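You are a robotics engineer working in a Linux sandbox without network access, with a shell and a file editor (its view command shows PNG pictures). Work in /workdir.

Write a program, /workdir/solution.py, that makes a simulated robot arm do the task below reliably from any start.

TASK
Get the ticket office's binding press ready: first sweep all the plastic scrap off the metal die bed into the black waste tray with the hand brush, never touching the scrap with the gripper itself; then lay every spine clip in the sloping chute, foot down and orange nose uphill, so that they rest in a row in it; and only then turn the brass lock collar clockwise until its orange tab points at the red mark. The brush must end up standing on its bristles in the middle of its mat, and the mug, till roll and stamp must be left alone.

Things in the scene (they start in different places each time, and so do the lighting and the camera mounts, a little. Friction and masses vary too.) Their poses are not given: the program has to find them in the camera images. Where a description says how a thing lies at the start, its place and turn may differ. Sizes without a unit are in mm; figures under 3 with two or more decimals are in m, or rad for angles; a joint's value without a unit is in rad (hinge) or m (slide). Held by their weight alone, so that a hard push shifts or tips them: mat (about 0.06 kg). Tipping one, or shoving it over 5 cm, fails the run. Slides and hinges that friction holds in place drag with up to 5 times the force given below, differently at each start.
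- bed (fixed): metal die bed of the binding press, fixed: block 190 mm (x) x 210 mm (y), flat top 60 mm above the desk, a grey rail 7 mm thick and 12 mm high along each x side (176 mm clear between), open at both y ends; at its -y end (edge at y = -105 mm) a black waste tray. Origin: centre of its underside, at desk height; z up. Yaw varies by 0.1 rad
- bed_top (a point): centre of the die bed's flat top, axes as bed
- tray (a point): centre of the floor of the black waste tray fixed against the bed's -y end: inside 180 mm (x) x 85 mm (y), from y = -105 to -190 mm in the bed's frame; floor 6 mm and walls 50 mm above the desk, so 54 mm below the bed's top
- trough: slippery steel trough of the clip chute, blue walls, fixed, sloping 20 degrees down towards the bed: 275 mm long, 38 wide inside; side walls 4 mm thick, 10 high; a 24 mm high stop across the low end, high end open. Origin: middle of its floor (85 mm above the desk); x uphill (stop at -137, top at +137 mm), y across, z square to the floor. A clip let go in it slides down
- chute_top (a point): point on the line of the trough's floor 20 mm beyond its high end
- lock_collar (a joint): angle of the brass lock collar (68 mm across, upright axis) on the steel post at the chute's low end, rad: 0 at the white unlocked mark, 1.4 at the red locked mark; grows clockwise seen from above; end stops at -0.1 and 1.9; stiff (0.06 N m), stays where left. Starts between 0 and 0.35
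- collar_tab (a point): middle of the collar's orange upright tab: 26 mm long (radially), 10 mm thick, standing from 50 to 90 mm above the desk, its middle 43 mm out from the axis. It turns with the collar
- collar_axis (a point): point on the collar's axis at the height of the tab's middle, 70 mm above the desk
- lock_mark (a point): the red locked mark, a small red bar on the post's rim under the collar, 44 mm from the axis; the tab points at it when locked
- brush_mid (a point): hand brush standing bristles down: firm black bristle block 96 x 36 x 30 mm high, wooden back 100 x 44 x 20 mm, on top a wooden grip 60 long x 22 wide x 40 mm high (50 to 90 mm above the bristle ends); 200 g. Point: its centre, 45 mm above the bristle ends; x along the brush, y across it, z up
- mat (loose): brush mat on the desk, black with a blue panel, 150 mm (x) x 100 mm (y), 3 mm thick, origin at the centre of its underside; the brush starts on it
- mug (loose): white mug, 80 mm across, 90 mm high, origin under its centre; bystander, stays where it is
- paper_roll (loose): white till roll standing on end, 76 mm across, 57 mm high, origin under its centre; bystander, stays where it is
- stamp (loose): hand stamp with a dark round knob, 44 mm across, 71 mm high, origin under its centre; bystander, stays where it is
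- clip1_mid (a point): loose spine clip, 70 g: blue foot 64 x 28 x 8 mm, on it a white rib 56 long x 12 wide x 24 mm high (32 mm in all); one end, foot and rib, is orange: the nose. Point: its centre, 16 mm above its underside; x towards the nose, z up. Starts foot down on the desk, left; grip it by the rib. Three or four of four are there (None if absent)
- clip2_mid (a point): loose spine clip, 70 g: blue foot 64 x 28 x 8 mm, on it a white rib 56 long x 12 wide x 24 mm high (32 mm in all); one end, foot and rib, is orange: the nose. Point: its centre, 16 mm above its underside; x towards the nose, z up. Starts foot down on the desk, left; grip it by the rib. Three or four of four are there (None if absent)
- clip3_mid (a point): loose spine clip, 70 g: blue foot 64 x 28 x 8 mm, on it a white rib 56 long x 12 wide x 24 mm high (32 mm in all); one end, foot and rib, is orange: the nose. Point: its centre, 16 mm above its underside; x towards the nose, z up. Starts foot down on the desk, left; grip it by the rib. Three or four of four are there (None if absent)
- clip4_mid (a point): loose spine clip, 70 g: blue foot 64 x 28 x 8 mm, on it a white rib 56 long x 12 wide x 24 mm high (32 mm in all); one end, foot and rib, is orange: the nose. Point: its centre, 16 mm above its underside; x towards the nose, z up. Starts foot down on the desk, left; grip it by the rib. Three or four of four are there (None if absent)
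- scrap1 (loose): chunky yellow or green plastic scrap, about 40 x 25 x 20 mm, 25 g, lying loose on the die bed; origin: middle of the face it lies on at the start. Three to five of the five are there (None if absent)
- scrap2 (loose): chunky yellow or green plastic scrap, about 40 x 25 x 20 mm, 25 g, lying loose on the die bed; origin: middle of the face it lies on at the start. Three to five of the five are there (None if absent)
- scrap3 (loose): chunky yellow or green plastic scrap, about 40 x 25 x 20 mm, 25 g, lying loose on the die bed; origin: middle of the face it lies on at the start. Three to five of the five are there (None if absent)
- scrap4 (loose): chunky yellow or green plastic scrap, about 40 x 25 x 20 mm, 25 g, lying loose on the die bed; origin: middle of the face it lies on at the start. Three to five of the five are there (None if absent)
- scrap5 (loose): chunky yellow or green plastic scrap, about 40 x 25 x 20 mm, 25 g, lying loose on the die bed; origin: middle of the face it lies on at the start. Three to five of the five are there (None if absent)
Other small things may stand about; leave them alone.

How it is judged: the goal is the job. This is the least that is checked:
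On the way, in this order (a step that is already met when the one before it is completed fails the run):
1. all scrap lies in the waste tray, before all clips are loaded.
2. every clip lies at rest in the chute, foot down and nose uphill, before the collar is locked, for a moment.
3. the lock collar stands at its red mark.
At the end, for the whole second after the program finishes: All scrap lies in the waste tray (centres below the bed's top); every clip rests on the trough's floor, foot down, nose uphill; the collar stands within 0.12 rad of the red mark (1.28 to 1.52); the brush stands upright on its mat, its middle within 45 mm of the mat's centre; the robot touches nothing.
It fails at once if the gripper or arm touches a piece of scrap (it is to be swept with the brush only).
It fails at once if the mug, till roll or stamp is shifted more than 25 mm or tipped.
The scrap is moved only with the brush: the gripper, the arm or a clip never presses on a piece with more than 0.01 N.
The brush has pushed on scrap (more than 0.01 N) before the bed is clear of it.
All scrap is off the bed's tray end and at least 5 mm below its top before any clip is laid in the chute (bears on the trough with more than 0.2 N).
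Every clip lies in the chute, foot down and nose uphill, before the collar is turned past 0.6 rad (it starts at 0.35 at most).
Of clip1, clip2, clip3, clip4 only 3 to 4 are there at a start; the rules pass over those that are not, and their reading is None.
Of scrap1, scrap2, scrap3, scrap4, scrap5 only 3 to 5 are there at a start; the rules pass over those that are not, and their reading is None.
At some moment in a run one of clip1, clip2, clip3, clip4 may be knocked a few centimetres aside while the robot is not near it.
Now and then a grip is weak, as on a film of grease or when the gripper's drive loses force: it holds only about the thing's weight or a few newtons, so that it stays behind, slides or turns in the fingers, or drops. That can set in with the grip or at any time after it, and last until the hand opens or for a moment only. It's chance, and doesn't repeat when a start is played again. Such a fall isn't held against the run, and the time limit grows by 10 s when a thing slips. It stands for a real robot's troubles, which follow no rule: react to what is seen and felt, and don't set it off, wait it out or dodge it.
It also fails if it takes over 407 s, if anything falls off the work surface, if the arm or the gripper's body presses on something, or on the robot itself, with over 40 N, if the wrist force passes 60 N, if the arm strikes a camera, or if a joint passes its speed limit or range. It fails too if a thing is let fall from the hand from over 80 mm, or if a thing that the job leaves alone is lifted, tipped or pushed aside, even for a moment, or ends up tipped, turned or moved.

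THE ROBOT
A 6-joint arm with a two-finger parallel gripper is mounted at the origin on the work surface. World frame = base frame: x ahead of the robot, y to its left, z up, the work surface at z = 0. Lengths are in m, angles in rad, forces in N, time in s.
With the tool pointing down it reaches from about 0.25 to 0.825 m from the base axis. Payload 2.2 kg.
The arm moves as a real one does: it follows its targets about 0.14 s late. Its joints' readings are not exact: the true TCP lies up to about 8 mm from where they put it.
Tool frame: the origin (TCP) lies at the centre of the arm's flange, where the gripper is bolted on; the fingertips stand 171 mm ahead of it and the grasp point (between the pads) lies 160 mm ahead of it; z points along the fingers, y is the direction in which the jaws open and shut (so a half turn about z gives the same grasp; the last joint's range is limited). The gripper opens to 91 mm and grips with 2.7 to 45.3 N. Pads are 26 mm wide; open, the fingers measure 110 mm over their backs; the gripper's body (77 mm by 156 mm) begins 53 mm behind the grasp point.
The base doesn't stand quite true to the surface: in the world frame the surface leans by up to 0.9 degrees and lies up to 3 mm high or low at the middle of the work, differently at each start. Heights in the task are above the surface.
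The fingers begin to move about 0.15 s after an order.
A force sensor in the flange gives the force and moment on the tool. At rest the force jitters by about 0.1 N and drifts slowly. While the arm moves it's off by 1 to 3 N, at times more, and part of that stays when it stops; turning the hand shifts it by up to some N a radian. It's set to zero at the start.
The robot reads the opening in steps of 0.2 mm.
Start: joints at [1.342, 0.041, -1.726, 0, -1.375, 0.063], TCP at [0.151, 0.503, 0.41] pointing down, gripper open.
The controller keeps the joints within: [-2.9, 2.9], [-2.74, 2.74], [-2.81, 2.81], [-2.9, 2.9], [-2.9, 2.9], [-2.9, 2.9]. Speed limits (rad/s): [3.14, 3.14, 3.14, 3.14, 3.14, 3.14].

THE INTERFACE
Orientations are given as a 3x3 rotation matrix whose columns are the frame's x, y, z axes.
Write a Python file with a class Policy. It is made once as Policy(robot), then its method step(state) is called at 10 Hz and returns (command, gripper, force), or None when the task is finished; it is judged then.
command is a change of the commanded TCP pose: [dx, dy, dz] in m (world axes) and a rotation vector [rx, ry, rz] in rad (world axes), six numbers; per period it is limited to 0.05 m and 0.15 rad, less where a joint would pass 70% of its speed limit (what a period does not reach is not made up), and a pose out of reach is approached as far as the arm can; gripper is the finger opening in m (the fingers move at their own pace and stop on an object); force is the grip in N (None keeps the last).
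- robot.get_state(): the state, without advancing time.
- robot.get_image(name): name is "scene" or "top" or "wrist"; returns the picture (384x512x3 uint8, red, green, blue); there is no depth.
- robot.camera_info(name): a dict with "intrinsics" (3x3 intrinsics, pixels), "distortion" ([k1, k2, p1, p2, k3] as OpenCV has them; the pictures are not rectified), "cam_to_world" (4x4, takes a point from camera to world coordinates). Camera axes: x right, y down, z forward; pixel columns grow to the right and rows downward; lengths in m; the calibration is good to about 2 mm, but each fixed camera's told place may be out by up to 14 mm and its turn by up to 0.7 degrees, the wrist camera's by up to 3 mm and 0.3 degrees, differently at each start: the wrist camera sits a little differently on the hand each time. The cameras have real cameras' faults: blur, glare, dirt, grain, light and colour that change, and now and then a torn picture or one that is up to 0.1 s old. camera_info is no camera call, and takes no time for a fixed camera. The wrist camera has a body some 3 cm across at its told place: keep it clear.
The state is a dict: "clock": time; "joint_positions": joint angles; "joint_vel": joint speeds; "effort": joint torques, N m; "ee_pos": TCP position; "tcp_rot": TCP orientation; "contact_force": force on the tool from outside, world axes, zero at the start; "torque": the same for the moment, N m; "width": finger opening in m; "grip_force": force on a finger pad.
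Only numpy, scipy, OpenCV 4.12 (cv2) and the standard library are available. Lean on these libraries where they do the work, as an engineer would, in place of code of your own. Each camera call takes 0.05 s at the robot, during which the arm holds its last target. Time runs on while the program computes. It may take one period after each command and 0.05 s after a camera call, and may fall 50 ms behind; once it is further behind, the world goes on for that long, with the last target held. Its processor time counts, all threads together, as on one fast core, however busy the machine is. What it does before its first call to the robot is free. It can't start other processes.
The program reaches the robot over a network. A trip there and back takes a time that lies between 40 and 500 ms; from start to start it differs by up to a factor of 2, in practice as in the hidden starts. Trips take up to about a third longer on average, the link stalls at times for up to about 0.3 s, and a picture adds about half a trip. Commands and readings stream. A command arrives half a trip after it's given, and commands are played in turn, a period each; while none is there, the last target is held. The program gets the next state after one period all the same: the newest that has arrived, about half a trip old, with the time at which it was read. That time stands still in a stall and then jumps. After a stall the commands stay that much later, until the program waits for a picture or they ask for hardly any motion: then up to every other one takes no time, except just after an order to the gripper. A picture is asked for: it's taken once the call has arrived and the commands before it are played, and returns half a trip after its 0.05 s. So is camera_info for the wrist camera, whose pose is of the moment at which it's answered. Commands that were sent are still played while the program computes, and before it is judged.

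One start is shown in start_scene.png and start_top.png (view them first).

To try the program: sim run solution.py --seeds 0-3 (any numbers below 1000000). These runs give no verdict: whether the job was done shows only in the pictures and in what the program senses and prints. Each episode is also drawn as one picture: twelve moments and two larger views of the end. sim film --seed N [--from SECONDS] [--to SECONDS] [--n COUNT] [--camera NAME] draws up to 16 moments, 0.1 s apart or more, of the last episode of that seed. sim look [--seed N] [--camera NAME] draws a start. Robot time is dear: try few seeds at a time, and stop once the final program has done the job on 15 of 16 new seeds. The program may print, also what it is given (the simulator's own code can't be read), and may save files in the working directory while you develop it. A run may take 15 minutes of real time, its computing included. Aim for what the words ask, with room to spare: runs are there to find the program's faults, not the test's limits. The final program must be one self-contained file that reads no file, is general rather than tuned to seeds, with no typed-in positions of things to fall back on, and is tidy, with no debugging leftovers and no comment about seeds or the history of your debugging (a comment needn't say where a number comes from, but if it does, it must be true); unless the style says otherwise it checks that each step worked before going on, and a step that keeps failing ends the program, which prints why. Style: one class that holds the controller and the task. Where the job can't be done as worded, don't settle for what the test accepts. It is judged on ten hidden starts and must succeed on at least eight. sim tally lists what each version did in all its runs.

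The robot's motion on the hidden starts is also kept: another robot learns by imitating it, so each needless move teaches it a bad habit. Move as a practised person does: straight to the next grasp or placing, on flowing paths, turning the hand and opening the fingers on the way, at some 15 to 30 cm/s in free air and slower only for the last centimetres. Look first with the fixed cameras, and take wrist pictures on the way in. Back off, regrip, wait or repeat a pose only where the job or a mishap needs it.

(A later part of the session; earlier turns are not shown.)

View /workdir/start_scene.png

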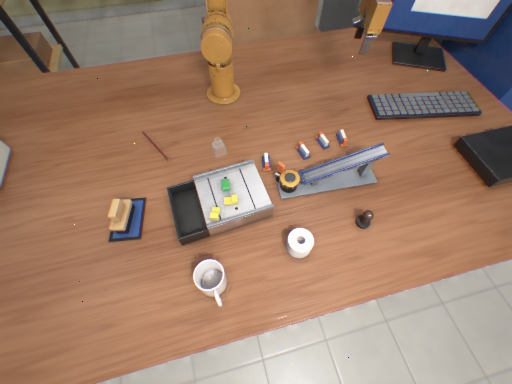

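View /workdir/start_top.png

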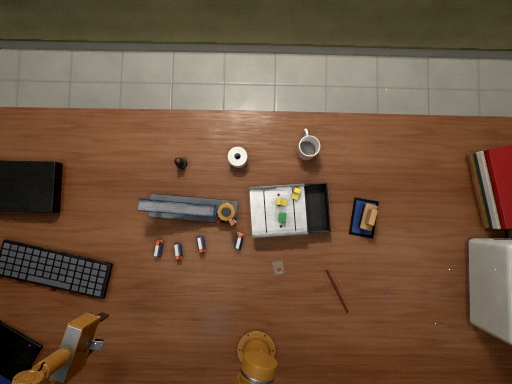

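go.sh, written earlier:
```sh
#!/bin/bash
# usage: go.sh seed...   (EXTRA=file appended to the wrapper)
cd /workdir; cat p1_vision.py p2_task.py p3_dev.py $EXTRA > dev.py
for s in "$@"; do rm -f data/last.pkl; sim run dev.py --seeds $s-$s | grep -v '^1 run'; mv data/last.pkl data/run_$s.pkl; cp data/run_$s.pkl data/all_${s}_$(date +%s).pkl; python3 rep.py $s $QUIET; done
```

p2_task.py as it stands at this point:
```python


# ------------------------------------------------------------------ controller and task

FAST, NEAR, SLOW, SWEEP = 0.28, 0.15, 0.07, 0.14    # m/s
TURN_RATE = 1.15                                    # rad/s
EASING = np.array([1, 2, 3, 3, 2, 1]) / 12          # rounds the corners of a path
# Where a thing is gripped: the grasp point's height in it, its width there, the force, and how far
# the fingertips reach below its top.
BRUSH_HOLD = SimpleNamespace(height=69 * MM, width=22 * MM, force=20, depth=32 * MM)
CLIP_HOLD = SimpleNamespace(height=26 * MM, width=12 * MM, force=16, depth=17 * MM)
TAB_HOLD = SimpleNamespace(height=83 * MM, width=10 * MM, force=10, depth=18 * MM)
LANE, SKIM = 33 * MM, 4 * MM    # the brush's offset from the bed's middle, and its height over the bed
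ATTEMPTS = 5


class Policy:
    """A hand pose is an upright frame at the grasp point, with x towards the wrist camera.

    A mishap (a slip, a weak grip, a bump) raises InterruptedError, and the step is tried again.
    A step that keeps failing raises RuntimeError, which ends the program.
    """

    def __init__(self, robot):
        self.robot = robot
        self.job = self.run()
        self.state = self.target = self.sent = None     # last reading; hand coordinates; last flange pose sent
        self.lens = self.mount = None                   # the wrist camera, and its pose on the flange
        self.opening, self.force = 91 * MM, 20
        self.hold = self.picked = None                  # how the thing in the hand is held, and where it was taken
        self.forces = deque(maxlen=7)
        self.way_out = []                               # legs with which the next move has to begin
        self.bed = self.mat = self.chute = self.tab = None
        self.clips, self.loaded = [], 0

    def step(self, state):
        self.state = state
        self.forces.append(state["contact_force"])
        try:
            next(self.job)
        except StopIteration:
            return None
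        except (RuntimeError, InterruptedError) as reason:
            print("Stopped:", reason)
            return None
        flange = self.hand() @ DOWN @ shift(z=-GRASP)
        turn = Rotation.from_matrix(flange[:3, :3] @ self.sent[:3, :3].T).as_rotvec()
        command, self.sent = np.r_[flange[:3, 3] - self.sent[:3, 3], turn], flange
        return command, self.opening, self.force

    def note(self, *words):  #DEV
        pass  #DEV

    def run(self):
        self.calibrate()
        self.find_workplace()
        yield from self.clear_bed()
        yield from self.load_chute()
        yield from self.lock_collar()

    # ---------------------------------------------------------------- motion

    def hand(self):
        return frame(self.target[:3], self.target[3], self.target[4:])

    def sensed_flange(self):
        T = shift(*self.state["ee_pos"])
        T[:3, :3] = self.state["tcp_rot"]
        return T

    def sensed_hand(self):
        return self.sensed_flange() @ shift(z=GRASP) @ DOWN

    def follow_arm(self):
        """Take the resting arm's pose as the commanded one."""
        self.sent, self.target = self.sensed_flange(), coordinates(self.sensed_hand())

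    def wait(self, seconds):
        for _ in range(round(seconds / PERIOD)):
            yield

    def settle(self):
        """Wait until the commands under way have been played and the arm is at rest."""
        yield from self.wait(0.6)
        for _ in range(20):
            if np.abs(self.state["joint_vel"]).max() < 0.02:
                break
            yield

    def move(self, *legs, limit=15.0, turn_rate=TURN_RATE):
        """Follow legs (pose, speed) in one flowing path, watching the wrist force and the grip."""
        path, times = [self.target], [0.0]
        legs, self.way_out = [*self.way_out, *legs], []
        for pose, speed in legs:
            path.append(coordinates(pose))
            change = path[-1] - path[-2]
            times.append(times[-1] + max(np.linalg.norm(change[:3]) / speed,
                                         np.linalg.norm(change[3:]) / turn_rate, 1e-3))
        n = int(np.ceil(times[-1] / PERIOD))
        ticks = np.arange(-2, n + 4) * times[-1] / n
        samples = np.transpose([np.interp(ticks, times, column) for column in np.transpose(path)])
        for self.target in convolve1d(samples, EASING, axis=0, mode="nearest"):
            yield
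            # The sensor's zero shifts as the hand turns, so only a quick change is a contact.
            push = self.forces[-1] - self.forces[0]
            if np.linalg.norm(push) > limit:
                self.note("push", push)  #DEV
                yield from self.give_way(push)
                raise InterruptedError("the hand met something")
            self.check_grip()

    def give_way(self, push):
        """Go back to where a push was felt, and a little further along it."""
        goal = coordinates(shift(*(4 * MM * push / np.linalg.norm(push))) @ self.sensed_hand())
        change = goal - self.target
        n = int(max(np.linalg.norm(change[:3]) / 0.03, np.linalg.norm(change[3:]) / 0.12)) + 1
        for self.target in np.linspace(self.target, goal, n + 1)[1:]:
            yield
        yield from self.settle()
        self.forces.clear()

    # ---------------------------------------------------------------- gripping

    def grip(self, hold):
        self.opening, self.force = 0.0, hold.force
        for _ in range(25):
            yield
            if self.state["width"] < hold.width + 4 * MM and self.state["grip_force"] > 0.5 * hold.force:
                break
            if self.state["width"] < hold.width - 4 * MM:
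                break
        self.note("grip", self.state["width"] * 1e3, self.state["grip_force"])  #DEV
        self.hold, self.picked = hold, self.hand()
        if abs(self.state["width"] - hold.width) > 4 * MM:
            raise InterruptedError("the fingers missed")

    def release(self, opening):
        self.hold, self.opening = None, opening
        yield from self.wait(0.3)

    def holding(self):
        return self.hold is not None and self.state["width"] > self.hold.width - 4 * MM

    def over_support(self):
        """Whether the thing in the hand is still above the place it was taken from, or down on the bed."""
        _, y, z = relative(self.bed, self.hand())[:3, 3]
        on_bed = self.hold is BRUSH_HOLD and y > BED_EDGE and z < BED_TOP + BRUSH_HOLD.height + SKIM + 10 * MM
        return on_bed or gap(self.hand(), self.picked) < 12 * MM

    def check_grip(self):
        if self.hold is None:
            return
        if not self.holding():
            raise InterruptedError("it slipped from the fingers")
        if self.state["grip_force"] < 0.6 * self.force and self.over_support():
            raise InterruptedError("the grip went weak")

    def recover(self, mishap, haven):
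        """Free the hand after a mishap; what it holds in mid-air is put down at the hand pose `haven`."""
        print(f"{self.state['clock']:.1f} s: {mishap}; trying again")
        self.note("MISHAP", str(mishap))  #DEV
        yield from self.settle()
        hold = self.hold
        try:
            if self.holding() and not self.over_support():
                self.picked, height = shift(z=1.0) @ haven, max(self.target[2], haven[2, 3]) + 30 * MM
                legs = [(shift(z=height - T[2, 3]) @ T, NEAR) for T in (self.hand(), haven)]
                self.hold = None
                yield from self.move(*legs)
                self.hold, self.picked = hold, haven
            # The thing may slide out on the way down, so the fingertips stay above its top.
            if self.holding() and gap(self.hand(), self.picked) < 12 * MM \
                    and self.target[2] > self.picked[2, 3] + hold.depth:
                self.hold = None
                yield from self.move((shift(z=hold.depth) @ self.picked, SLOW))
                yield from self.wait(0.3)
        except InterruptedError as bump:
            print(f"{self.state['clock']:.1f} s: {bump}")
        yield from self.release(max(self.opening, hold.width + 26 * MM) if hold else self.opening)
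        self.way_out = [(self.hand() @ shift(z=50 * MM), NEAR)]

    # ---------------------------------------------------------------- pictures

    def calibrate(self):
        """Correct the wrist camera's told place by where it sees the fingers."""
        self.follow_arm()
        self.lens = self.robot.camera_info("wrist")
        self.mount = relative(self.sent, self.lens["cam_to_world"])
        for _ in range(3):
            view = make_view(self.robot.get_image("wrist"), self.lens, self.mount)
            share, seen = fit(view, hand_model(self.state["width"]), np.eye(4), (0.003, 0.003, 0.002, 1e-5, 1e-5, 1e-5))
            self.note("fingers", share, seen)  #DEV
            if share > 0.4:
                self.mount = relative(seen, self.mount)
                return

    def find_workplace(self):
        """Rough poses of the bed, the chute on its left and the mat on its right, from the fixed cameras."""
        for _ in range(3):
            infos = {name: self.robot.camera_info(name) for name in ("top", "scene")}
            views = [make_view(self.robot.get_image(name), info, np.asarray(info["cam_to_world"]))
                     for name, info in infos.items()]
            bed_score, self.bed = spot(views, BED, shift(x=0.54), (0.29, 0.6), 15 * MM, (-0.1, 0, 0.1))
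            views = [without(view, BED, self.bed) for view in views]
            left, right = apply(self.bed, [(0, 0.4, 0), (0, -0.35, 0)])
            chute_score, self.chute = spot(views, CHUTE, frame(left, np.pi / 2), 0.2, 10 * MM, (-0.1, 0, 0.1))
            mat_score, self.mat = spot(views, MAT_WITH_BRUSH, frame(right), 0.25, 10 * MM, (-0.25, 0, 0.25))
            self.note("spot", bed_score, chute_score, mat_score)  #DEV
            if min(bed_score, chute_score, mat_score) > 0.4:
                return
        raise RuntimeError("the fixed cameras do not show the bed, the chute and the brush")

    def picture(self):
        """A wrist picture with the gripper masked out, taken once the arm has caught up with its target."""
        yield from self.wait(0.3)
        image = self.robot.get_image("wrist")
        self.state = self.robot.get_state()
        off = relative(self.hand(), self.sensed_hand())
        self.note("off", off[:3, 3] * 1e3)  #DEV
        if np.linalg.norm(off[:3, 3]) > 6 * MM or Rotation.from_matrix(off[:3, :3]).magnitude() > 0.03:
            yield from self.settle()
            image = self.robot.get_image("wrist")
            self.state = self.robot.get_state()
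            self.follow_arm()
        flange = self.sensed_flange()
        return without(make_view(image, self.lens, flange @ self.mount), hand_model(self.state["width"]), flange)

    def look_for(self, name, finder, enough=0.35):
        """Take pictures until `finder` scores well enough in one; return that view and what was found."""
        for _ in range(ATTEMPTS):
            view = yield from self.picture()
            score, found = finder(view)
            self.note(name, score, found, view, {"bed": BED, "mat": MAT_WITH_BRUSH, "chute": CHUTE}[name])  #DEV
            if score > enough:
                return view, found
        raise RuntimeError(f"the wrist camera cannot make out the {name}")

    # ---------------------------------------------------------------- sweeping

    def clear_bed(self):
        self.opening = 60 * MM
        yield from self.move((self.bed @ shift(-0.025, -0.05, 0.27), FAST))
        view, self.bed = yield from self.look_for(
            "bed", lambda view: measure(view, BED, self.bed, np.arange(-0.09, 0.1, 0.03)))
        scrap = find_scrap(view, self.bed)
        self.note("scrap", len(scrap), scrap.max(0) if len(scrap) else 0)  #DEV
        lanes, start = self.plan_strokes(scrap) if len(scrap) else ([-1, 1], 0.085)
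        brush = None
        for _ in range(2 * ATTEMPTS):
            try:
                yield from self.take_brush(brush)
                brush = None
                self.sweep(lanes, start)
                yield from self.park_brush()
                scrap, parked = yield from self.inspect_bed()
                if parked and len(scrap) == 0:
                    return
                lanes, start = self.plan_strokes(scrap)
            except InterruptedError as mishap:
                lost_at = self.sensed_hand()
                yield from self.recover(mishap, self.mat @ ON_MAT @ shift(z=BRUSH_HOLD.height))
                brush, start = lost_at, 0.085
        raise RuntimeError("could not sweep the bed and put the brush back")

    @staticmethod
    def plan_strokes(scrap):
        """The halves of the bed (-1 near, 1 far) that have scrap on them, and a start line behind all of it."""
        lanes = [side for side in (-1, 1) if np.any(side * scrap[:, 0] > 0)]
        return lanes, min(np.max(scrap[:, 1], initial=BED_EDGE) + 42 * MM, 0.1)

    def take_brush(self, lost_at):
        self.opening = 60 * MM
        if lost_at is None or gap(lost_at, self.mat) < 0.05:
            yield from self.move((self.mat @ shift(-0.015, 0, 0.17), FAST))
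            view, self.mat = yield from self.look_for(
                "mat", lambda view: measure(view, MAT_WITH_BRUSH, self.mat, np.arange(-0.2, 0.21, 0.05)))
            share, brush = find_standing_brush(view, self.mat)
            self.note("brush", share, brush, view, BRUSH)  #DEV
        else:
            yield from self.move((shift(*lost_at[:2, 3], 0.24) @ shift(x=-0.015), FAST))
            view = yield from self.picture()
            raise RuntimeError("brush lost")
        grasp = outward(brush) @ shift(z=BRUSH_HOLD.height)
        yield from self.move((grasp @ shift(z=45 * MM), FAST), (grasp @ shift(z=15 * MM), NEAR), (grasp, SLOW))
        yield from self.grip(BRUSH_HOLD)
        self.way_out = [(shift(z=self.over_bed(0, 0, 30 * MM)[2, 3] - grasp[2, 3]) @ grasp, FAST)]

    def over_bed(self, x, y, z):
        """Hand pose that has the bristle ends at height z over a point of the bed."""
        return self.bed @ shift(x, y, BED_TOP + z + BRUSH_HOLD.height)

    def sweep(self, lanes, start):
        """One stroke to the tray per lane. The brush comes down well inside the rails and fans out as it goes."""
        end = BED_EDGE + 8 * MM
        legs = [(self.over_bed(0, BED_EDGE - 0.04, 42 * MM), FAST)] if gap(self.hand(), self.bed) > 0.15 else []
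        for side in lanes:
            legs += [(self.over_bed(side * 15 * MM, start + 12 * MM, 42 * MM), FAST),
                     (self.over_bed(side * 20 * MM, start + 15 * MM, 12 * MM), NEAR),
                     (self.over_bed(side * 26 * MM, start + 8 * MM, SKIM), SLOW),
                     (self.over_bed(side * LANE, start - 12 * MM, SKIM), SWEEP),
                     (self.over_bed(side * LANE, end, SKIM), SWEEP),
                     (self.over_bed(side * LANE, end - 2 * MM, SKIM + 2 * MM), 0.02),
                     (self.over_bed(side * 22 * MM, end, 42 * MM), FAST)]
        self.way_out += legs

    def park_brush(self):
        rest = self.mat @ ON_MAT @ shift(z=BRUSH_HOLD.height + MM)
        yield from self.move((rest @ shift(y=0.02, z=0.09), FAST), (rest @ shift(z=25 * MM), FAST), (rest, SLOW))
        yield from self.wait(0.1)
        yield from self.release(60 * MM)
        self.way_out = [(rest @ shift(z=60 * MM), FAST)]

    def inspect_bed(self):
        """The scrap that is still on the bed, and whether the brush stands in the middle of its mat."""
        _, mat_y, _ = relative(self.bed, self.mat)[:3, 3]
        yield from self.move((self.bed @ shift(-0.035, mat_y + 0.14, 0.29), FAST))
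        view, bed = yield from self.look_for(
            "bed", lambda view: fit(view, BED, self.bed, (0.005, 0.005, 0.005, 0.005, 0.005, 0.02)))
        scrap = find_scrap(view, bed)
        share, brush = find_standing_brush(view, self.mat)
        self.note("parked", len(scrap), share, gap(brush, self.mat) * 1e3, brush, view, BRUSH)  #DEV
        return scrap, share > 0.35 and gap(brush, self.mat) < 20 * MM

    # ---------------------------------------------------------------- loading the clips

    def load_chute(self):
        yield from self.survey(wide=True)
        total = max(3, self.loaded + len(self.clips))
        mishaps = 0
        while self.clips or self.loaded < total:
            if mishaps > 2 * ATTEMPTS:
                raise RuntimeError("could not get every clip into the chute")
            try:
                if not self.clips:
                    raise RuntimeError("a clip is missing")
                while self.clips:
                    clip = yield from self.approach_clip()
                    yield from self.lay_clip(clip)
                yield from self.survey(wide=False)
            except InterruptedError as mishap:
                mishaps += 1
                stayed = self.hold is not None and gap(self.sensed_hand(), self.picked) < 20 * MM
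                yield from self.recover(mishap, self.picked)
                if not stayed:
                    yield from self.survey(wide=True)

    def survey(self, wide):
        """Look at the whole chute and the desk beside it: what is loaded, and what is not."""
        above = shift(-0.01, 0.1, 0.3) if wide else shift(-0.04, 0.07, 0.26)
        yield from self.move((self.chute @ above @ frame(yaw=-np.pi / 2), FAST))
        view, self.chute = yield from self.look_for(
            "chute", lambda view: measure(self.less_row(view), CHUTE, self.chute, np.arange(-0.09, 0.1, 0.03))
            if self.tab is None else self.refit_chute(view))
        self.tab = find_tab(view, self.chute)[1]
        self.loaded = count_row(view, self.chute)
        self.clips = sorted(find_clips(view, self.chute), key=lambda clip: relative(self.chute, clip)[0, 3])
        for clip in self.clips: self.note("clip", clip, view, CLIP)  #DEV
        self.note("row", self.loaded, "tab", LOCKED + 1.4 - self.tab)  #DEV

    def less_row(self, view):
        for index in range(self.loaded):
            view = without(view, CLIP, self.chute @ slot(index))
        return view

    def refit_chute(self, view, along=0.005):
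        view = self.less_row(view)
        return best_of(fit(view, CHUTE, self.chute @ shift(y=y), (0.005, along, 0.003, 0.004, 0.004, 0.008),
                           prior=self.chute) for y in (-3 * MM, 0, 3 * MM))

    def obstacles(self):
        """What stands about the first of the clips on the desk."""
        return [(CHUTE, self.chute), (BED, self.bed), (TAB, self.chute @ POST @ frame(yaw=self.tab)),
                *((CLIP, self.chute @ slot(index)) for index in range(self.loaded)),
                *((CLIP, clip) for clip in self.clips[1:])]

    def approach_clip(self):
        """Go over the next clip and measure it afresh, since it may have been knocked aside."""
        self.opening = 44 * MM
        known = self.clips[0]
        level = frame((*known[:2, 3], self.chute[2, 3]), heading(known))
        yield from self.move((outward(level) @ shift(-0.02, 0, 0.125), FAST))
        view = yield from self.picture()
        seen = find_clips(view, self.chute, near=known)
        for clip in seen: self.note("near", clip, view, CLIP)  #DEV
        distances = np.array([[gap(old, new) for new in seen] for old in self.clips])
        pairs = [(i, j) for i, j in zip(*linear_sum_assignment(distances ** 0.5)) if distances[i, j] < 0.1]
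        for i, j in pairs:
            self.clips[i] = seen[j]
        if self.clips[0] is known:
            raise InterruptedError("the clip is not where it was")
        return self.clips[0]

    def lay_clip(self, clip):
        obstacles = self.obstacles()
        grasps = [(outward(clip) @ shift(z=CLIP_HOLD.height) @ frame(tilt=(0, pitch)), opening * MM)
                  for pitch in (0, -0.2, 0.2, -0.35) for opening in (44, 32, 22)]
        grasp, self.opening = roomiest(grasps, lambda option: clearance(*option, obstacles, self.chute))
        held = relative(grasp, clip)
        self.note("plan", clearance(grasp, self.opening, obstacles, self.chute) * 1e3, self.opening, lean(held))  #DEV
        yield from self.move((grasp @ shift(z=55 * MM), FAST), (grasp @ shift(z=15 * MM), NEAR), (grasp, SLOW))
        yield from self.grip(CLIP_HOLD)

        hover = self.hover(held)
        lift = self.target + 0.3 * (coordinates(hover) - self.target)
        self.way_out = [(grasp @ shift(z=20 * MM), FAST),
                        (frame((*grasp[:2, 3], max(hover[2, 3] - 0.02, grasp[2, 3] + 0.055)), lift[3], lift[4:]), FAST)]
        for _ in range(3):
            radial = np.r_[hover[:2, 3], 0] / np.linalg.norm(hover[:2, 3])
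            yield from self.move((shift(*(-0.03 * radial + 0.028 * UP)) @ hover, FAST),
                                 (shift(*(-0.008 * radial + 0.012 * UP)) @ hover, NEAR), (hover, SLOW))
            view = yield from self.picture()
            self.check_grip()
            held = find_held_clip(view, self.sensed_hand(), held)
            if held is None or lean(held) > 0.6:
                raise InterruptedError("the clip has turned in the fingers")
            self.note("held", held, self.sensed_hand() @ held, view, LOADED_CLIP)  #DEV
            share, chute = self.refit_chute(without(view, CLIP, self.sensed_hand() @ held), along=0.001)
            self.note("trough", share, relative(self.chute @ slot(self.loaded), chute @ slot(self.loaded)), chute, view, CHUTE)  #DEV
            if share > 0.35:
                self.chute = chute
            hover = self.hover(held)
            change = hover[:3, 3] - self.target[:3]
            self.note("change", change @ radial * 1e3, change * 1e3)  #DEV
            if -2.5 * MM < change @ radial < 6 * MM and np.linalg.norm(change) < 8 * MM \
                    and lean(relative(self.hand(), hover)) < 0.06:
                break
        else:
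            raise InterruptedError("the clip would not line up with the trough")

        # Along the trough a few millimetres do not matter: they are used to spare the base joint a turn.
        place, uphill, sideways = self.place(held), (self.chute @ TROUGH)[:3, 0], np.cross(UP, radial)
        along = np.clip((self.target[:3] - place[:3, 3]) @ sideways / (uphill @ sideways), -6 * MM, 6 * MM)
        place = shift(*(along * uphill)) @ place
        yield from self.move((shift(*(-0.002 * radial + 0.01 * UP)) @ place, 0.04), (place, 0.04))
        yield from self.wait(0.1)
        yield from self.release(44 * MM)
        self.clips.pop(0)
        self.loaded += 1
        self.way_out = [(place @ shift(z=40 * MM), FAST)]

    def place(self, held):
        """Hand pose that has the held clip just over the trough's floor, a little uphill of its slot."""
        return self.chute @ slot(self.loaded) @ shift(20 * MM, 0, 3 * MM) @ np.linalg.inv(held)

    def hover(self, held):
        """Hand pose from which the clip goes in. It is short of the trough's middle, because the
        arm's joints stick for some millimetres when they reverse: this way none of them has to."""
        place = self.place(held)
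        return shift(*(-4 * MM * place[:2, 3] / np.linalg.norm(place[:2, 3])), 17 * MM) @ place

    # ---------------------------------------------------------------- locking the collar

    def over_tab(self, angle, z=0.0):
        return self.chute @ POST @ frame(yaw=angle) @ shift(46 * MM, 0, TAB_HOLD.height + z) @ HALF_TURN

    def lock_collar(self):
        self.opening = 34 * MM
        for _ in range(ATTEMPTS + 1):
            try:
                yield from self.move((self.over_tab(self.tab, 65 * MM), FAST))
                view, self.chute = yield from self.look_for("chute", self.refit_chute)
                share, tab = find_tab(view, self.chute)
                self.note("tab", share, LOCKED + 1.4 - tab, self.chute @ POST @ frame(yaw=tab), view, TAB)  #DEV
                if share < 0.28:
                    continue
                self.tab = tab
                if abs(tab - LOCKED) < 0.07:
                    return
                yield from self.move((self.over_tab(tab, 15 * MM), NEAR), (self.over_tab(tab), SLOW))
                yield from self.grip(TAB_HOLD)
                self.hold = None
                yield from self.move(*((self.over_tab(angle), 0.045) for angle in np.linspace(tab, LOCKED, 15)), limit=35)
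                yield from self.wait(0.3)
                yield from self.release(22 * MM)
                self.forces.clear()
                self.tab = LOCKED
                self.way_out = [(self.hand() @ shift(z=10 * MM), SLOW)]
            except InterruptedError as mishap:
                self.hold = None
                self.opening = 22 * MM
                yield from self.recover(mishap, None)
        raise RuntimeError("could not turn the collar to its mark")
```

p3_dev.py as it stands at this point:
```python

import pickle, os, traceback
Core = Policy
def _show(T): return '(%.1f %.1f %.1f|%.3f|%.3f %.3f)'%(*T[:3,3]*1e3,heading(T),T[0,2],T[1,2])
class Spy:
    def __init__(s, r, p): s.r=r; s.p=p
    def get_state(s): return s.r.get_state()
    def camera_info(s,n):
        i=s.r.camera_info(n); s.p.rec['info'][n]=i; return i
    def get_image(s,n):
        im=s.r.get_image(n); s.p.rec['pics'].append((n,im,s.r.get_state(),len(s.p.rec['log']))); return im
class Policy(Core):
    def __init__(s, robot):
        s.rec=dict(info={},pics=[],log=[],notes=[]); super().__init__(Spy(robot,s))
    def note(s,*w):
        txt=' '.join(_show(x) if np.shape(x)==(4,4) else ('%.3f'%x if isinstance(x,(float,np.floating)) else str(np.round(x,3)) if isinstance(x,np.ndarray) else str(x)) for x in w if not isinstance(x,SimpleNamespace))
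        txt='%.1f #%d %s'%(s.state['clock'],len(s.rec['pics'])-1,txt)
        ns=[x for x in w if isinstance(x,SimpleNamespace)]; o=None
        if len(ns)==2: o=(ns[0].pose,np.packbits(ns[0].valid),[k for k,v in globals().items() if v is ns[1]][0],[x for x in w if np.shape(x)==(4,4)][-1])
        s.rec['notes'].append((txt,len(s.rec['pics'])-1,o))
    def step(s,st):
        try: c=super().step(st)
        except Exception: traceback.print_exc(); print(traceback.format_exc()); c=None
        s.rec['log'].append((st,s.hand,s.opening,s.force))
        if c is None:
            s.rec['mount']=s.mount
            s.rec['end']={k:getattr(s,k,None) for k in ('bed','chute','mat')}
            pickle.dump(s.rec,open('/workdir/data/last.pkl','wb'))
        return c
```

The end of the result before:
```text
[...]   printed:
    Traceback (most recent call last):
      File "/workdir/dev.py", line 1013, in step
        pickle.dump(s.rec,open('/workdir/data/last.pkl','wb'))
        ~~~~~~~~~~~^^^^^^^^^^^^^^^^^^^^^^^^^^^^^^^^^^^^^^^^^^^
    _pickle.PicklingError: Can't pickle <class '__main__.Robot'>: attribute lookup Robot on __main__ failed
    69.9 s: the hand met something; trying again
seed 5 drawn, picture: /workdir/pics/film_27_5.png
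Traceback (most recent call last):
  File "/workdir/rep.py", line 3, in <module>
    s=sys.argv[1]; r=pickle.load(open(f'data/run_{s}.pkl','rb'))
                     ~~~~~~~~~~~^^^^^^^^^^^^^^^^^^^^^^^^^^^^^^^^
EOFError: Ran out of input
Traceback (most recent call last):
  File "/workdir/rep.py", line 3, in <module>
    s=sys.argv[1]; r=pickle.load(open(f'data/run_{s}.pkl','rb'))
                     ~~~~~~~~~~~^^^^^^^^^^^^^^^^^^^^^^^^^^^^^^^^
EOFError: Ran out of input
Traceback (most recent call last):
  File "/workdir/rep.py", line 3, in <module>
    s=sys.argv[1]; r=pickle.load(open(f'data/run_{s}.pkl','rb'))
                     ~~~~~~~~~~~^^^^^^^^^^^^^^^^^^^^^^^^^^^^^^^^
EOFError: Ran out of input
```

```bash
cd /workdir; sed -i 's/(st,s.hand,s.opening/(st,s.target,s.opening/' p3_dev.py; rm data/all_[135]_$(ls data | grep all_5_ | head -1 | cut -d_ -f3) ; find data -name 'all_*' -size -1k -delete; find data -name 'run_*' -size -1k -delete
python3 - <<'E'
s=open('p2_task.py').read()
s=s.replace("self.move((self.over_tab(self.tab, 65 * MM), FAST))","self.move((self.over_tab(self.tab, 65 * MM), FAST), limit=35)").replace("""                self.forces.clear()
                self.tab = LOCKED""","                self.tab = LOCKED")
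open('p2_task.py','w').write(s)
E
./go.sh 5 6
```

```text
seed 5: ran (93.52 s, 1.5 s of it while the program computed)
  peaks (forces smoothed over 0.04 s; joint_speed as a share of its limit): {'wrist_N': 21.68, 'joint_speed': 0.5}
  printed:
    21.4 s: the hand met something; trying again
    58.0 s: the grip went weak; trying again
seed 5 drawn, picture: /workdir/pics/film_28_5.png
   0.0 #0 fingers 0.722 (2.2 0.9 1.7|-0.000|0.000 -0.000)
   0.0 #2 spot 0.714 0.660 0.748
   6.8 #3 off [0.262 0.418 0.824]
   6.8 #3 bed 0.689 (542.1 -64.9 4.5|-0.052|-0.001 0.000)
   6.8 #3 scrap 1297 [0.076 0.007]
   9.6 #4 off [0.4   0.302 1.086]
   9.6 #4 mat 0.922 (501.8 -411.5 0.1|-0.220|-0.001 0.000)
   9.6 #4 brush 0.911 (502.2 -402.2 3.2|-0.049|-0.001 0.000)
   12.0 #4 grip 22.000 20.103
   20.4 #4 push [-4.535  1.891 16.651]
   21.4 #4 MISHAP the hand met something
   24.4 #5 off [0.288 0.084 0.756]
   24.4 #5 mat 0.974 (501.7 -411.3 -0.1|-0.219|-0.002 0.001)
   24.4 #5 brush 0.986 (502.9 -412.3 3.0|-0.223|-0.002 0.001)
   26.9 #5 grip 22.000 19.972
   38.8 #6 off [0.178 0.214 0.261]
   38.8 #6 bed 0.856 (544.2 -66.7 6.4|-0.050|-0.003 -0.001)
   38.8 #6 parked 0 0.934 0.791 (501.5 -412.0 3.0|-0.220|-0.002 0.001)
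   42.6 #7 off [ 0.324 -0.361  0.814]
   42.6 #7 chute 0.894 (537.8 290.9 9.2|1.470|0.001 -0.012)
   42.6 #7 clip (409.1 132.2 8.1|0.259|-0.011 -0.005)
   42.6 #7 clip (401.5 206.1 9.4|0.244|-0.011 -0.005)
   42.6 #7 clip (415.7 300.1 10.3|-2.923|0.011 0.005)
   42.6 #7 row 0 tab 0.099
   45.4 #8 off [ 0.471 -0.166  0.935]
   45.4 #8 near (411.3 130.0 8.9|0.265|-0.010 -0.005)
   45.4 #8 near (403.8 203.8 9.5|0.261|-0.011 -0.006)
   45.4 #8 plan 7.522 0.044 0.000
   47.7 #8 grip 12.000 15.990
   51.0 #9 off [ 0.15  -0.262  0.923]
   51.0 #9 held (-0.0 0.6 -26.0|0.000|-0.000 -0.000) (525.6 207.8 84.8|1.469|-0.034 -0.353)
   51.0 #9 trough 0.951 (0.3 -1.9 1.0|0.000|-0.000 0.001) (539.7 290.7 10.3|1.470|-0.001 -0.012)
   51.0 #9 change 2.165 [ 2.448 -0.351  1.006]
   55.5 #10 off [0.859 0.147 1.157]
   55.5 #10 near (400.9 203.7 9.4|0.249|-0.011 -0.004)
   55.5 #10 near (415.6 297.3 11.0|-2.938|0.011 0.003)
   55.5 #10 plan 14.768 0.044 0.000
   57.8 #10 grip 12.000 15.943
   58.0 #10 MISHAP the grip went weak
   61.3 #11 off [0.031 0.489 0.548]
   61.3 #11 near (402.2 204.5 9.9|0.265|-0.011 -0.004)
   61.3 #11 near (417.2 298.8 11.3|-2.935|0.011 0.003)
   61.3 #11 plan 15.338 0.044 0.000
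   63.6 #11 grip 12.000 15.995
   66.9 #12 off [-0.031 -0.443  0.983]
   66.9 #12 held (0.0 1.2 -26.0|0.000|-0.000 0.000) (533.2 266.6 108.4|1.469|-0.036 -0.353)
   66.9 #12 trough 0.922 (0.0 1.0 -0.1|0.000|0.000 0.000) (538.7 290.8 10.2|1.470|-0.001 -0.012)
   66.9 #12 change 0.148 [ 0.131  0.068 -0.084]
   71.4 #13 off [0.5   0.182 0.945]
   71.4 #13 near (415.2 299.8 11.5|-2.939|0.012 0.002)
   71.4 #13 plan 15.726 0.044 0.000
   73.9 #13 grip 12.000 15.975
   77.8 #14 off [0.365 0.395 0.956]
   77.8 #14 held (0.0 -0.0 -26.0|-3.142|0.000 -0.000) (539.4 325.5 130.8|1.469|-0.035 -0.350)
   77.8 #14 trough 0.813 (-0.3 1.0 -0.7|0.002|0.000 0.001) (538.0 290.9 9.4|1.472|-0.003 -0.012)
   77.8 #14 change -0.836 [-1.026  0.095 -0.797]
   82.5 #15 off [0.227 0.116 0.665]
   82.5 #15 chute 0.793 (538.4 291.2 10.1|1.472|-0.002 -0.013)
   82.5 #15 row 3 tab 0.099
   85.1 #16 off [0.458 0.029 1.088]
   85.1 #16 chute 0.705 (540.8 288.3 7.8|1.469|-0.001 -0.013)
   85.1 #16 tab 0.676 0.106 (522.8 112.8 5.5|-2.564|-0.001 -0.013)
   87.3 #16 grip 10.200 8.229
   91.9 #17 off [-0.401  0.276  0.556]
   91.9 #17 chute 0.687 (539.5 288.2 7.1|1.475|-0.004 -0.014)
   91.9 #17 tab 0.412 1.368 (522.6 112.5 4.5|2.463|-0.004 -0.014)
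seed 6: ran (85.49 s, 1.22 s of it while the program computed)
  peaks (forces smoothed over 0.04 s; joint_speed as a share of its limit): {'wrist_N': 16.36, 'joint_speed': 0.51}
seed 6 drawn, picture: /workdir/pics/film_29_6.png
   0.0 #0 fingers 0.700 (0.0 1.2 -1.4|-0.000|-0.000 0.000)
   0.0 #2 spot 0.775 0.704 0.687
   6.8 #3 off [0.275 0.336 0.813]
   6.8 #3 bed 0.774 (566.6 -106.6 10.0|-0.030|0.002 0.006)
   6.8 #3 scrap 1040 [0.058 0.013]
   9.6 #4 off [0.585 0.424 1.13 ]
   9.6 #4 mat 0.938 (491.4 -431.2 9.2|-0.009|0.000 -0.000)
   9.6 #4 brush 0.812 (481.5 -421.5 12.3|0.132|0.000 -0.000)
   12.0 #4 grip 22.000 19.972
   23.0 #5 off [0.257 0.033 0.428]
   23.0 #5 bed 0.860 (567.6 -108.0 11.7|-0.031|0.002 0.008)
   23.0 #5 parked 0 0.793 1.968 (491.0 -429.3 12.1|0.000|0.000 -0.000)
   26.6 #6 off [ 0.493 -0.18   0.815]
   26.6 #6 chute 0.864 (610.9 270.7 9.9|1.532|0.014 -0.005)
   26.6 #6 clip (462.7 67.1 11.3|-0.271|-0.009 -0.012)
   26.6 #6 clip (497.0 239.4 11.6|-2.870|0.001 0.015)
   26.6 #6 clip (398.8 296.8 13.4|0.439|0.002 -0.015)
   26.6 #6 clip (392.0 397.1 12.9|3.013|0.007 0.013)
   26.6 #6 row 0 tab -0.008
   29.5 #7 off [0.293 0.191 0.867]
   29.5 #7 near (465.0 63.8 12.1|-0.286|-0.009 -0.012)
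   29.5 #7 plan 8.434 0.044 0.000
   31.8 #7 grip 12.000 15.986
   35.5 #8 off [0.657 0.003 0.74 ]
   35.5 #8 held (0.0 1.1 -26.0|0.000|0.000 -0.000) (603.6 188.4 86.0|1.527|-0.000 -0.348)
   35.5 #8 trough 0.941 (0.5 -1.4 0.9|0.000|0.001 0.001) (612.3 270.8 10.8|1.532|0.013 -0.005)
   35.5 #8 change 2.377 [2.457 0.075 0.956]
   39.9 #9 off [0.639 0.134 1.022]
   39.9 #9 near (496.9 237.8 12.3|-2.866|0.001 0.013)
   39.9 #9 plan 14.498 0.044 0.000
   42.2 #9 grip 12.000 15.964
   46.0 #10 off [0.572 0.305 1.04 ]
   46.0 #10 held (-0.0 0.4 -26.0|-3.142|-0.000 -0.000) (609.5 246.8 108.9|1.525|-0.002 -0.345)
   46.0 #10 trough 0.840 (-0.0 -0.1 0.1|-0.001|-0.001 0.006) (613.0 270.8 10.9|1.529|0.008 -0.005)
   46.0 #10 change -0.380 [-0.382 -0.067  0.114]
   51.1 #11 off [0.371 0.056 0.768]
   51.1 #11 near (398.3 295.5 14.0|0.439|-0.000 -0.009)
   51.1 #11 near (391.6 395.8 13.2|3.006|0.006 0.006)
   51.1 #11 plan 16.186 0.044 0.000
   53.5 #11 grip 11.800 15.999
   56.6 #12 off [ 0.109 -0.288  0.935]
   56.6 #12 held (0.0 1.4 -26.0|0.000|0.000 -0.000) (610.6 307.2 131.4|1.525|-0.008 -0.348)
   56.6 #12 trough 0.966 (-1.9 1.9 -1.0|0.001|-0.003 -0.005) (610.7 269.7 9.3|1.532|0.012 -0.008)
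   56.6 #12 change -0.972 [-0.365 -1.468 -1.598]
   61.4 #13 off [0.416 0.3   0.989]
   61.4 #13 near (389.6 395.6 13.0|3.010|0.009 0.010)
   61.4 #13 plan 14.551 0.044 0.000
   63.8 #13 grip 12.000 15.965
   67.2 #14 off [-0.023  0.051  0.785]
   67.2 #14 held (-2.2 0.1 -32.9|-3.131|-0.009 -0.008) (612.8 369.8 146.2|1.538|-0.010 -0.339)
   67.2 #14 trough 0.766 (0.7 -0.1 1.6|0.001|-0.000 0.004) (611.3 269.8 11.0|1.531|0.007 -0.008)
   67.2 #14 change -2.332 [-0.021 -4.599  7.335]
   69.6 #15 off [0.456 0.39  0.972]
   69.6 #15 held (-2.2 0.1 -32.9|-3.131|-0.009 -0.008) (613.1 364.9 153.7|1.527|-0.007 -0.348)
   69.6 #15 trough 0.798 (0.1 -0.0 0.0|-0.001|-0.000 0.002) (611.4 270.0 11.0|1.530|0.006 -0.009)
   69.6 #15 change 0.008 [-0.042  0.09   0.075]
   74.3 #16 off [0.31  0.202 0.82 ]
   74.3 #16 chute 0.752 (611.3 270.7 11.0|1.532|0.009 -0.010)
   74.3 #16 row 4 tab -0.012
   77.0 #17 off [0.283 0.081 0.934]
   77.0 #17 chute 0.776 (613.9 267.8 10.9|1.529|0.011 -0.010)
   77.0 #17 tab 0.692 0.021 (606.5 91.4 9.3|-2.419|0.011 -0.010)
   79.1 #17 grip 10.000 10.143
   83.9 #18 off [-0.395  0.39   0.54 ]
   83.9 #18 chute 0.656 (613.6 268.0 11.0|1.531|0.009 -0.012)
   83.9 #18 tab 0.500 1.363 (606.7 91.6 9.0|2.525|0.009 -0.012)
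```

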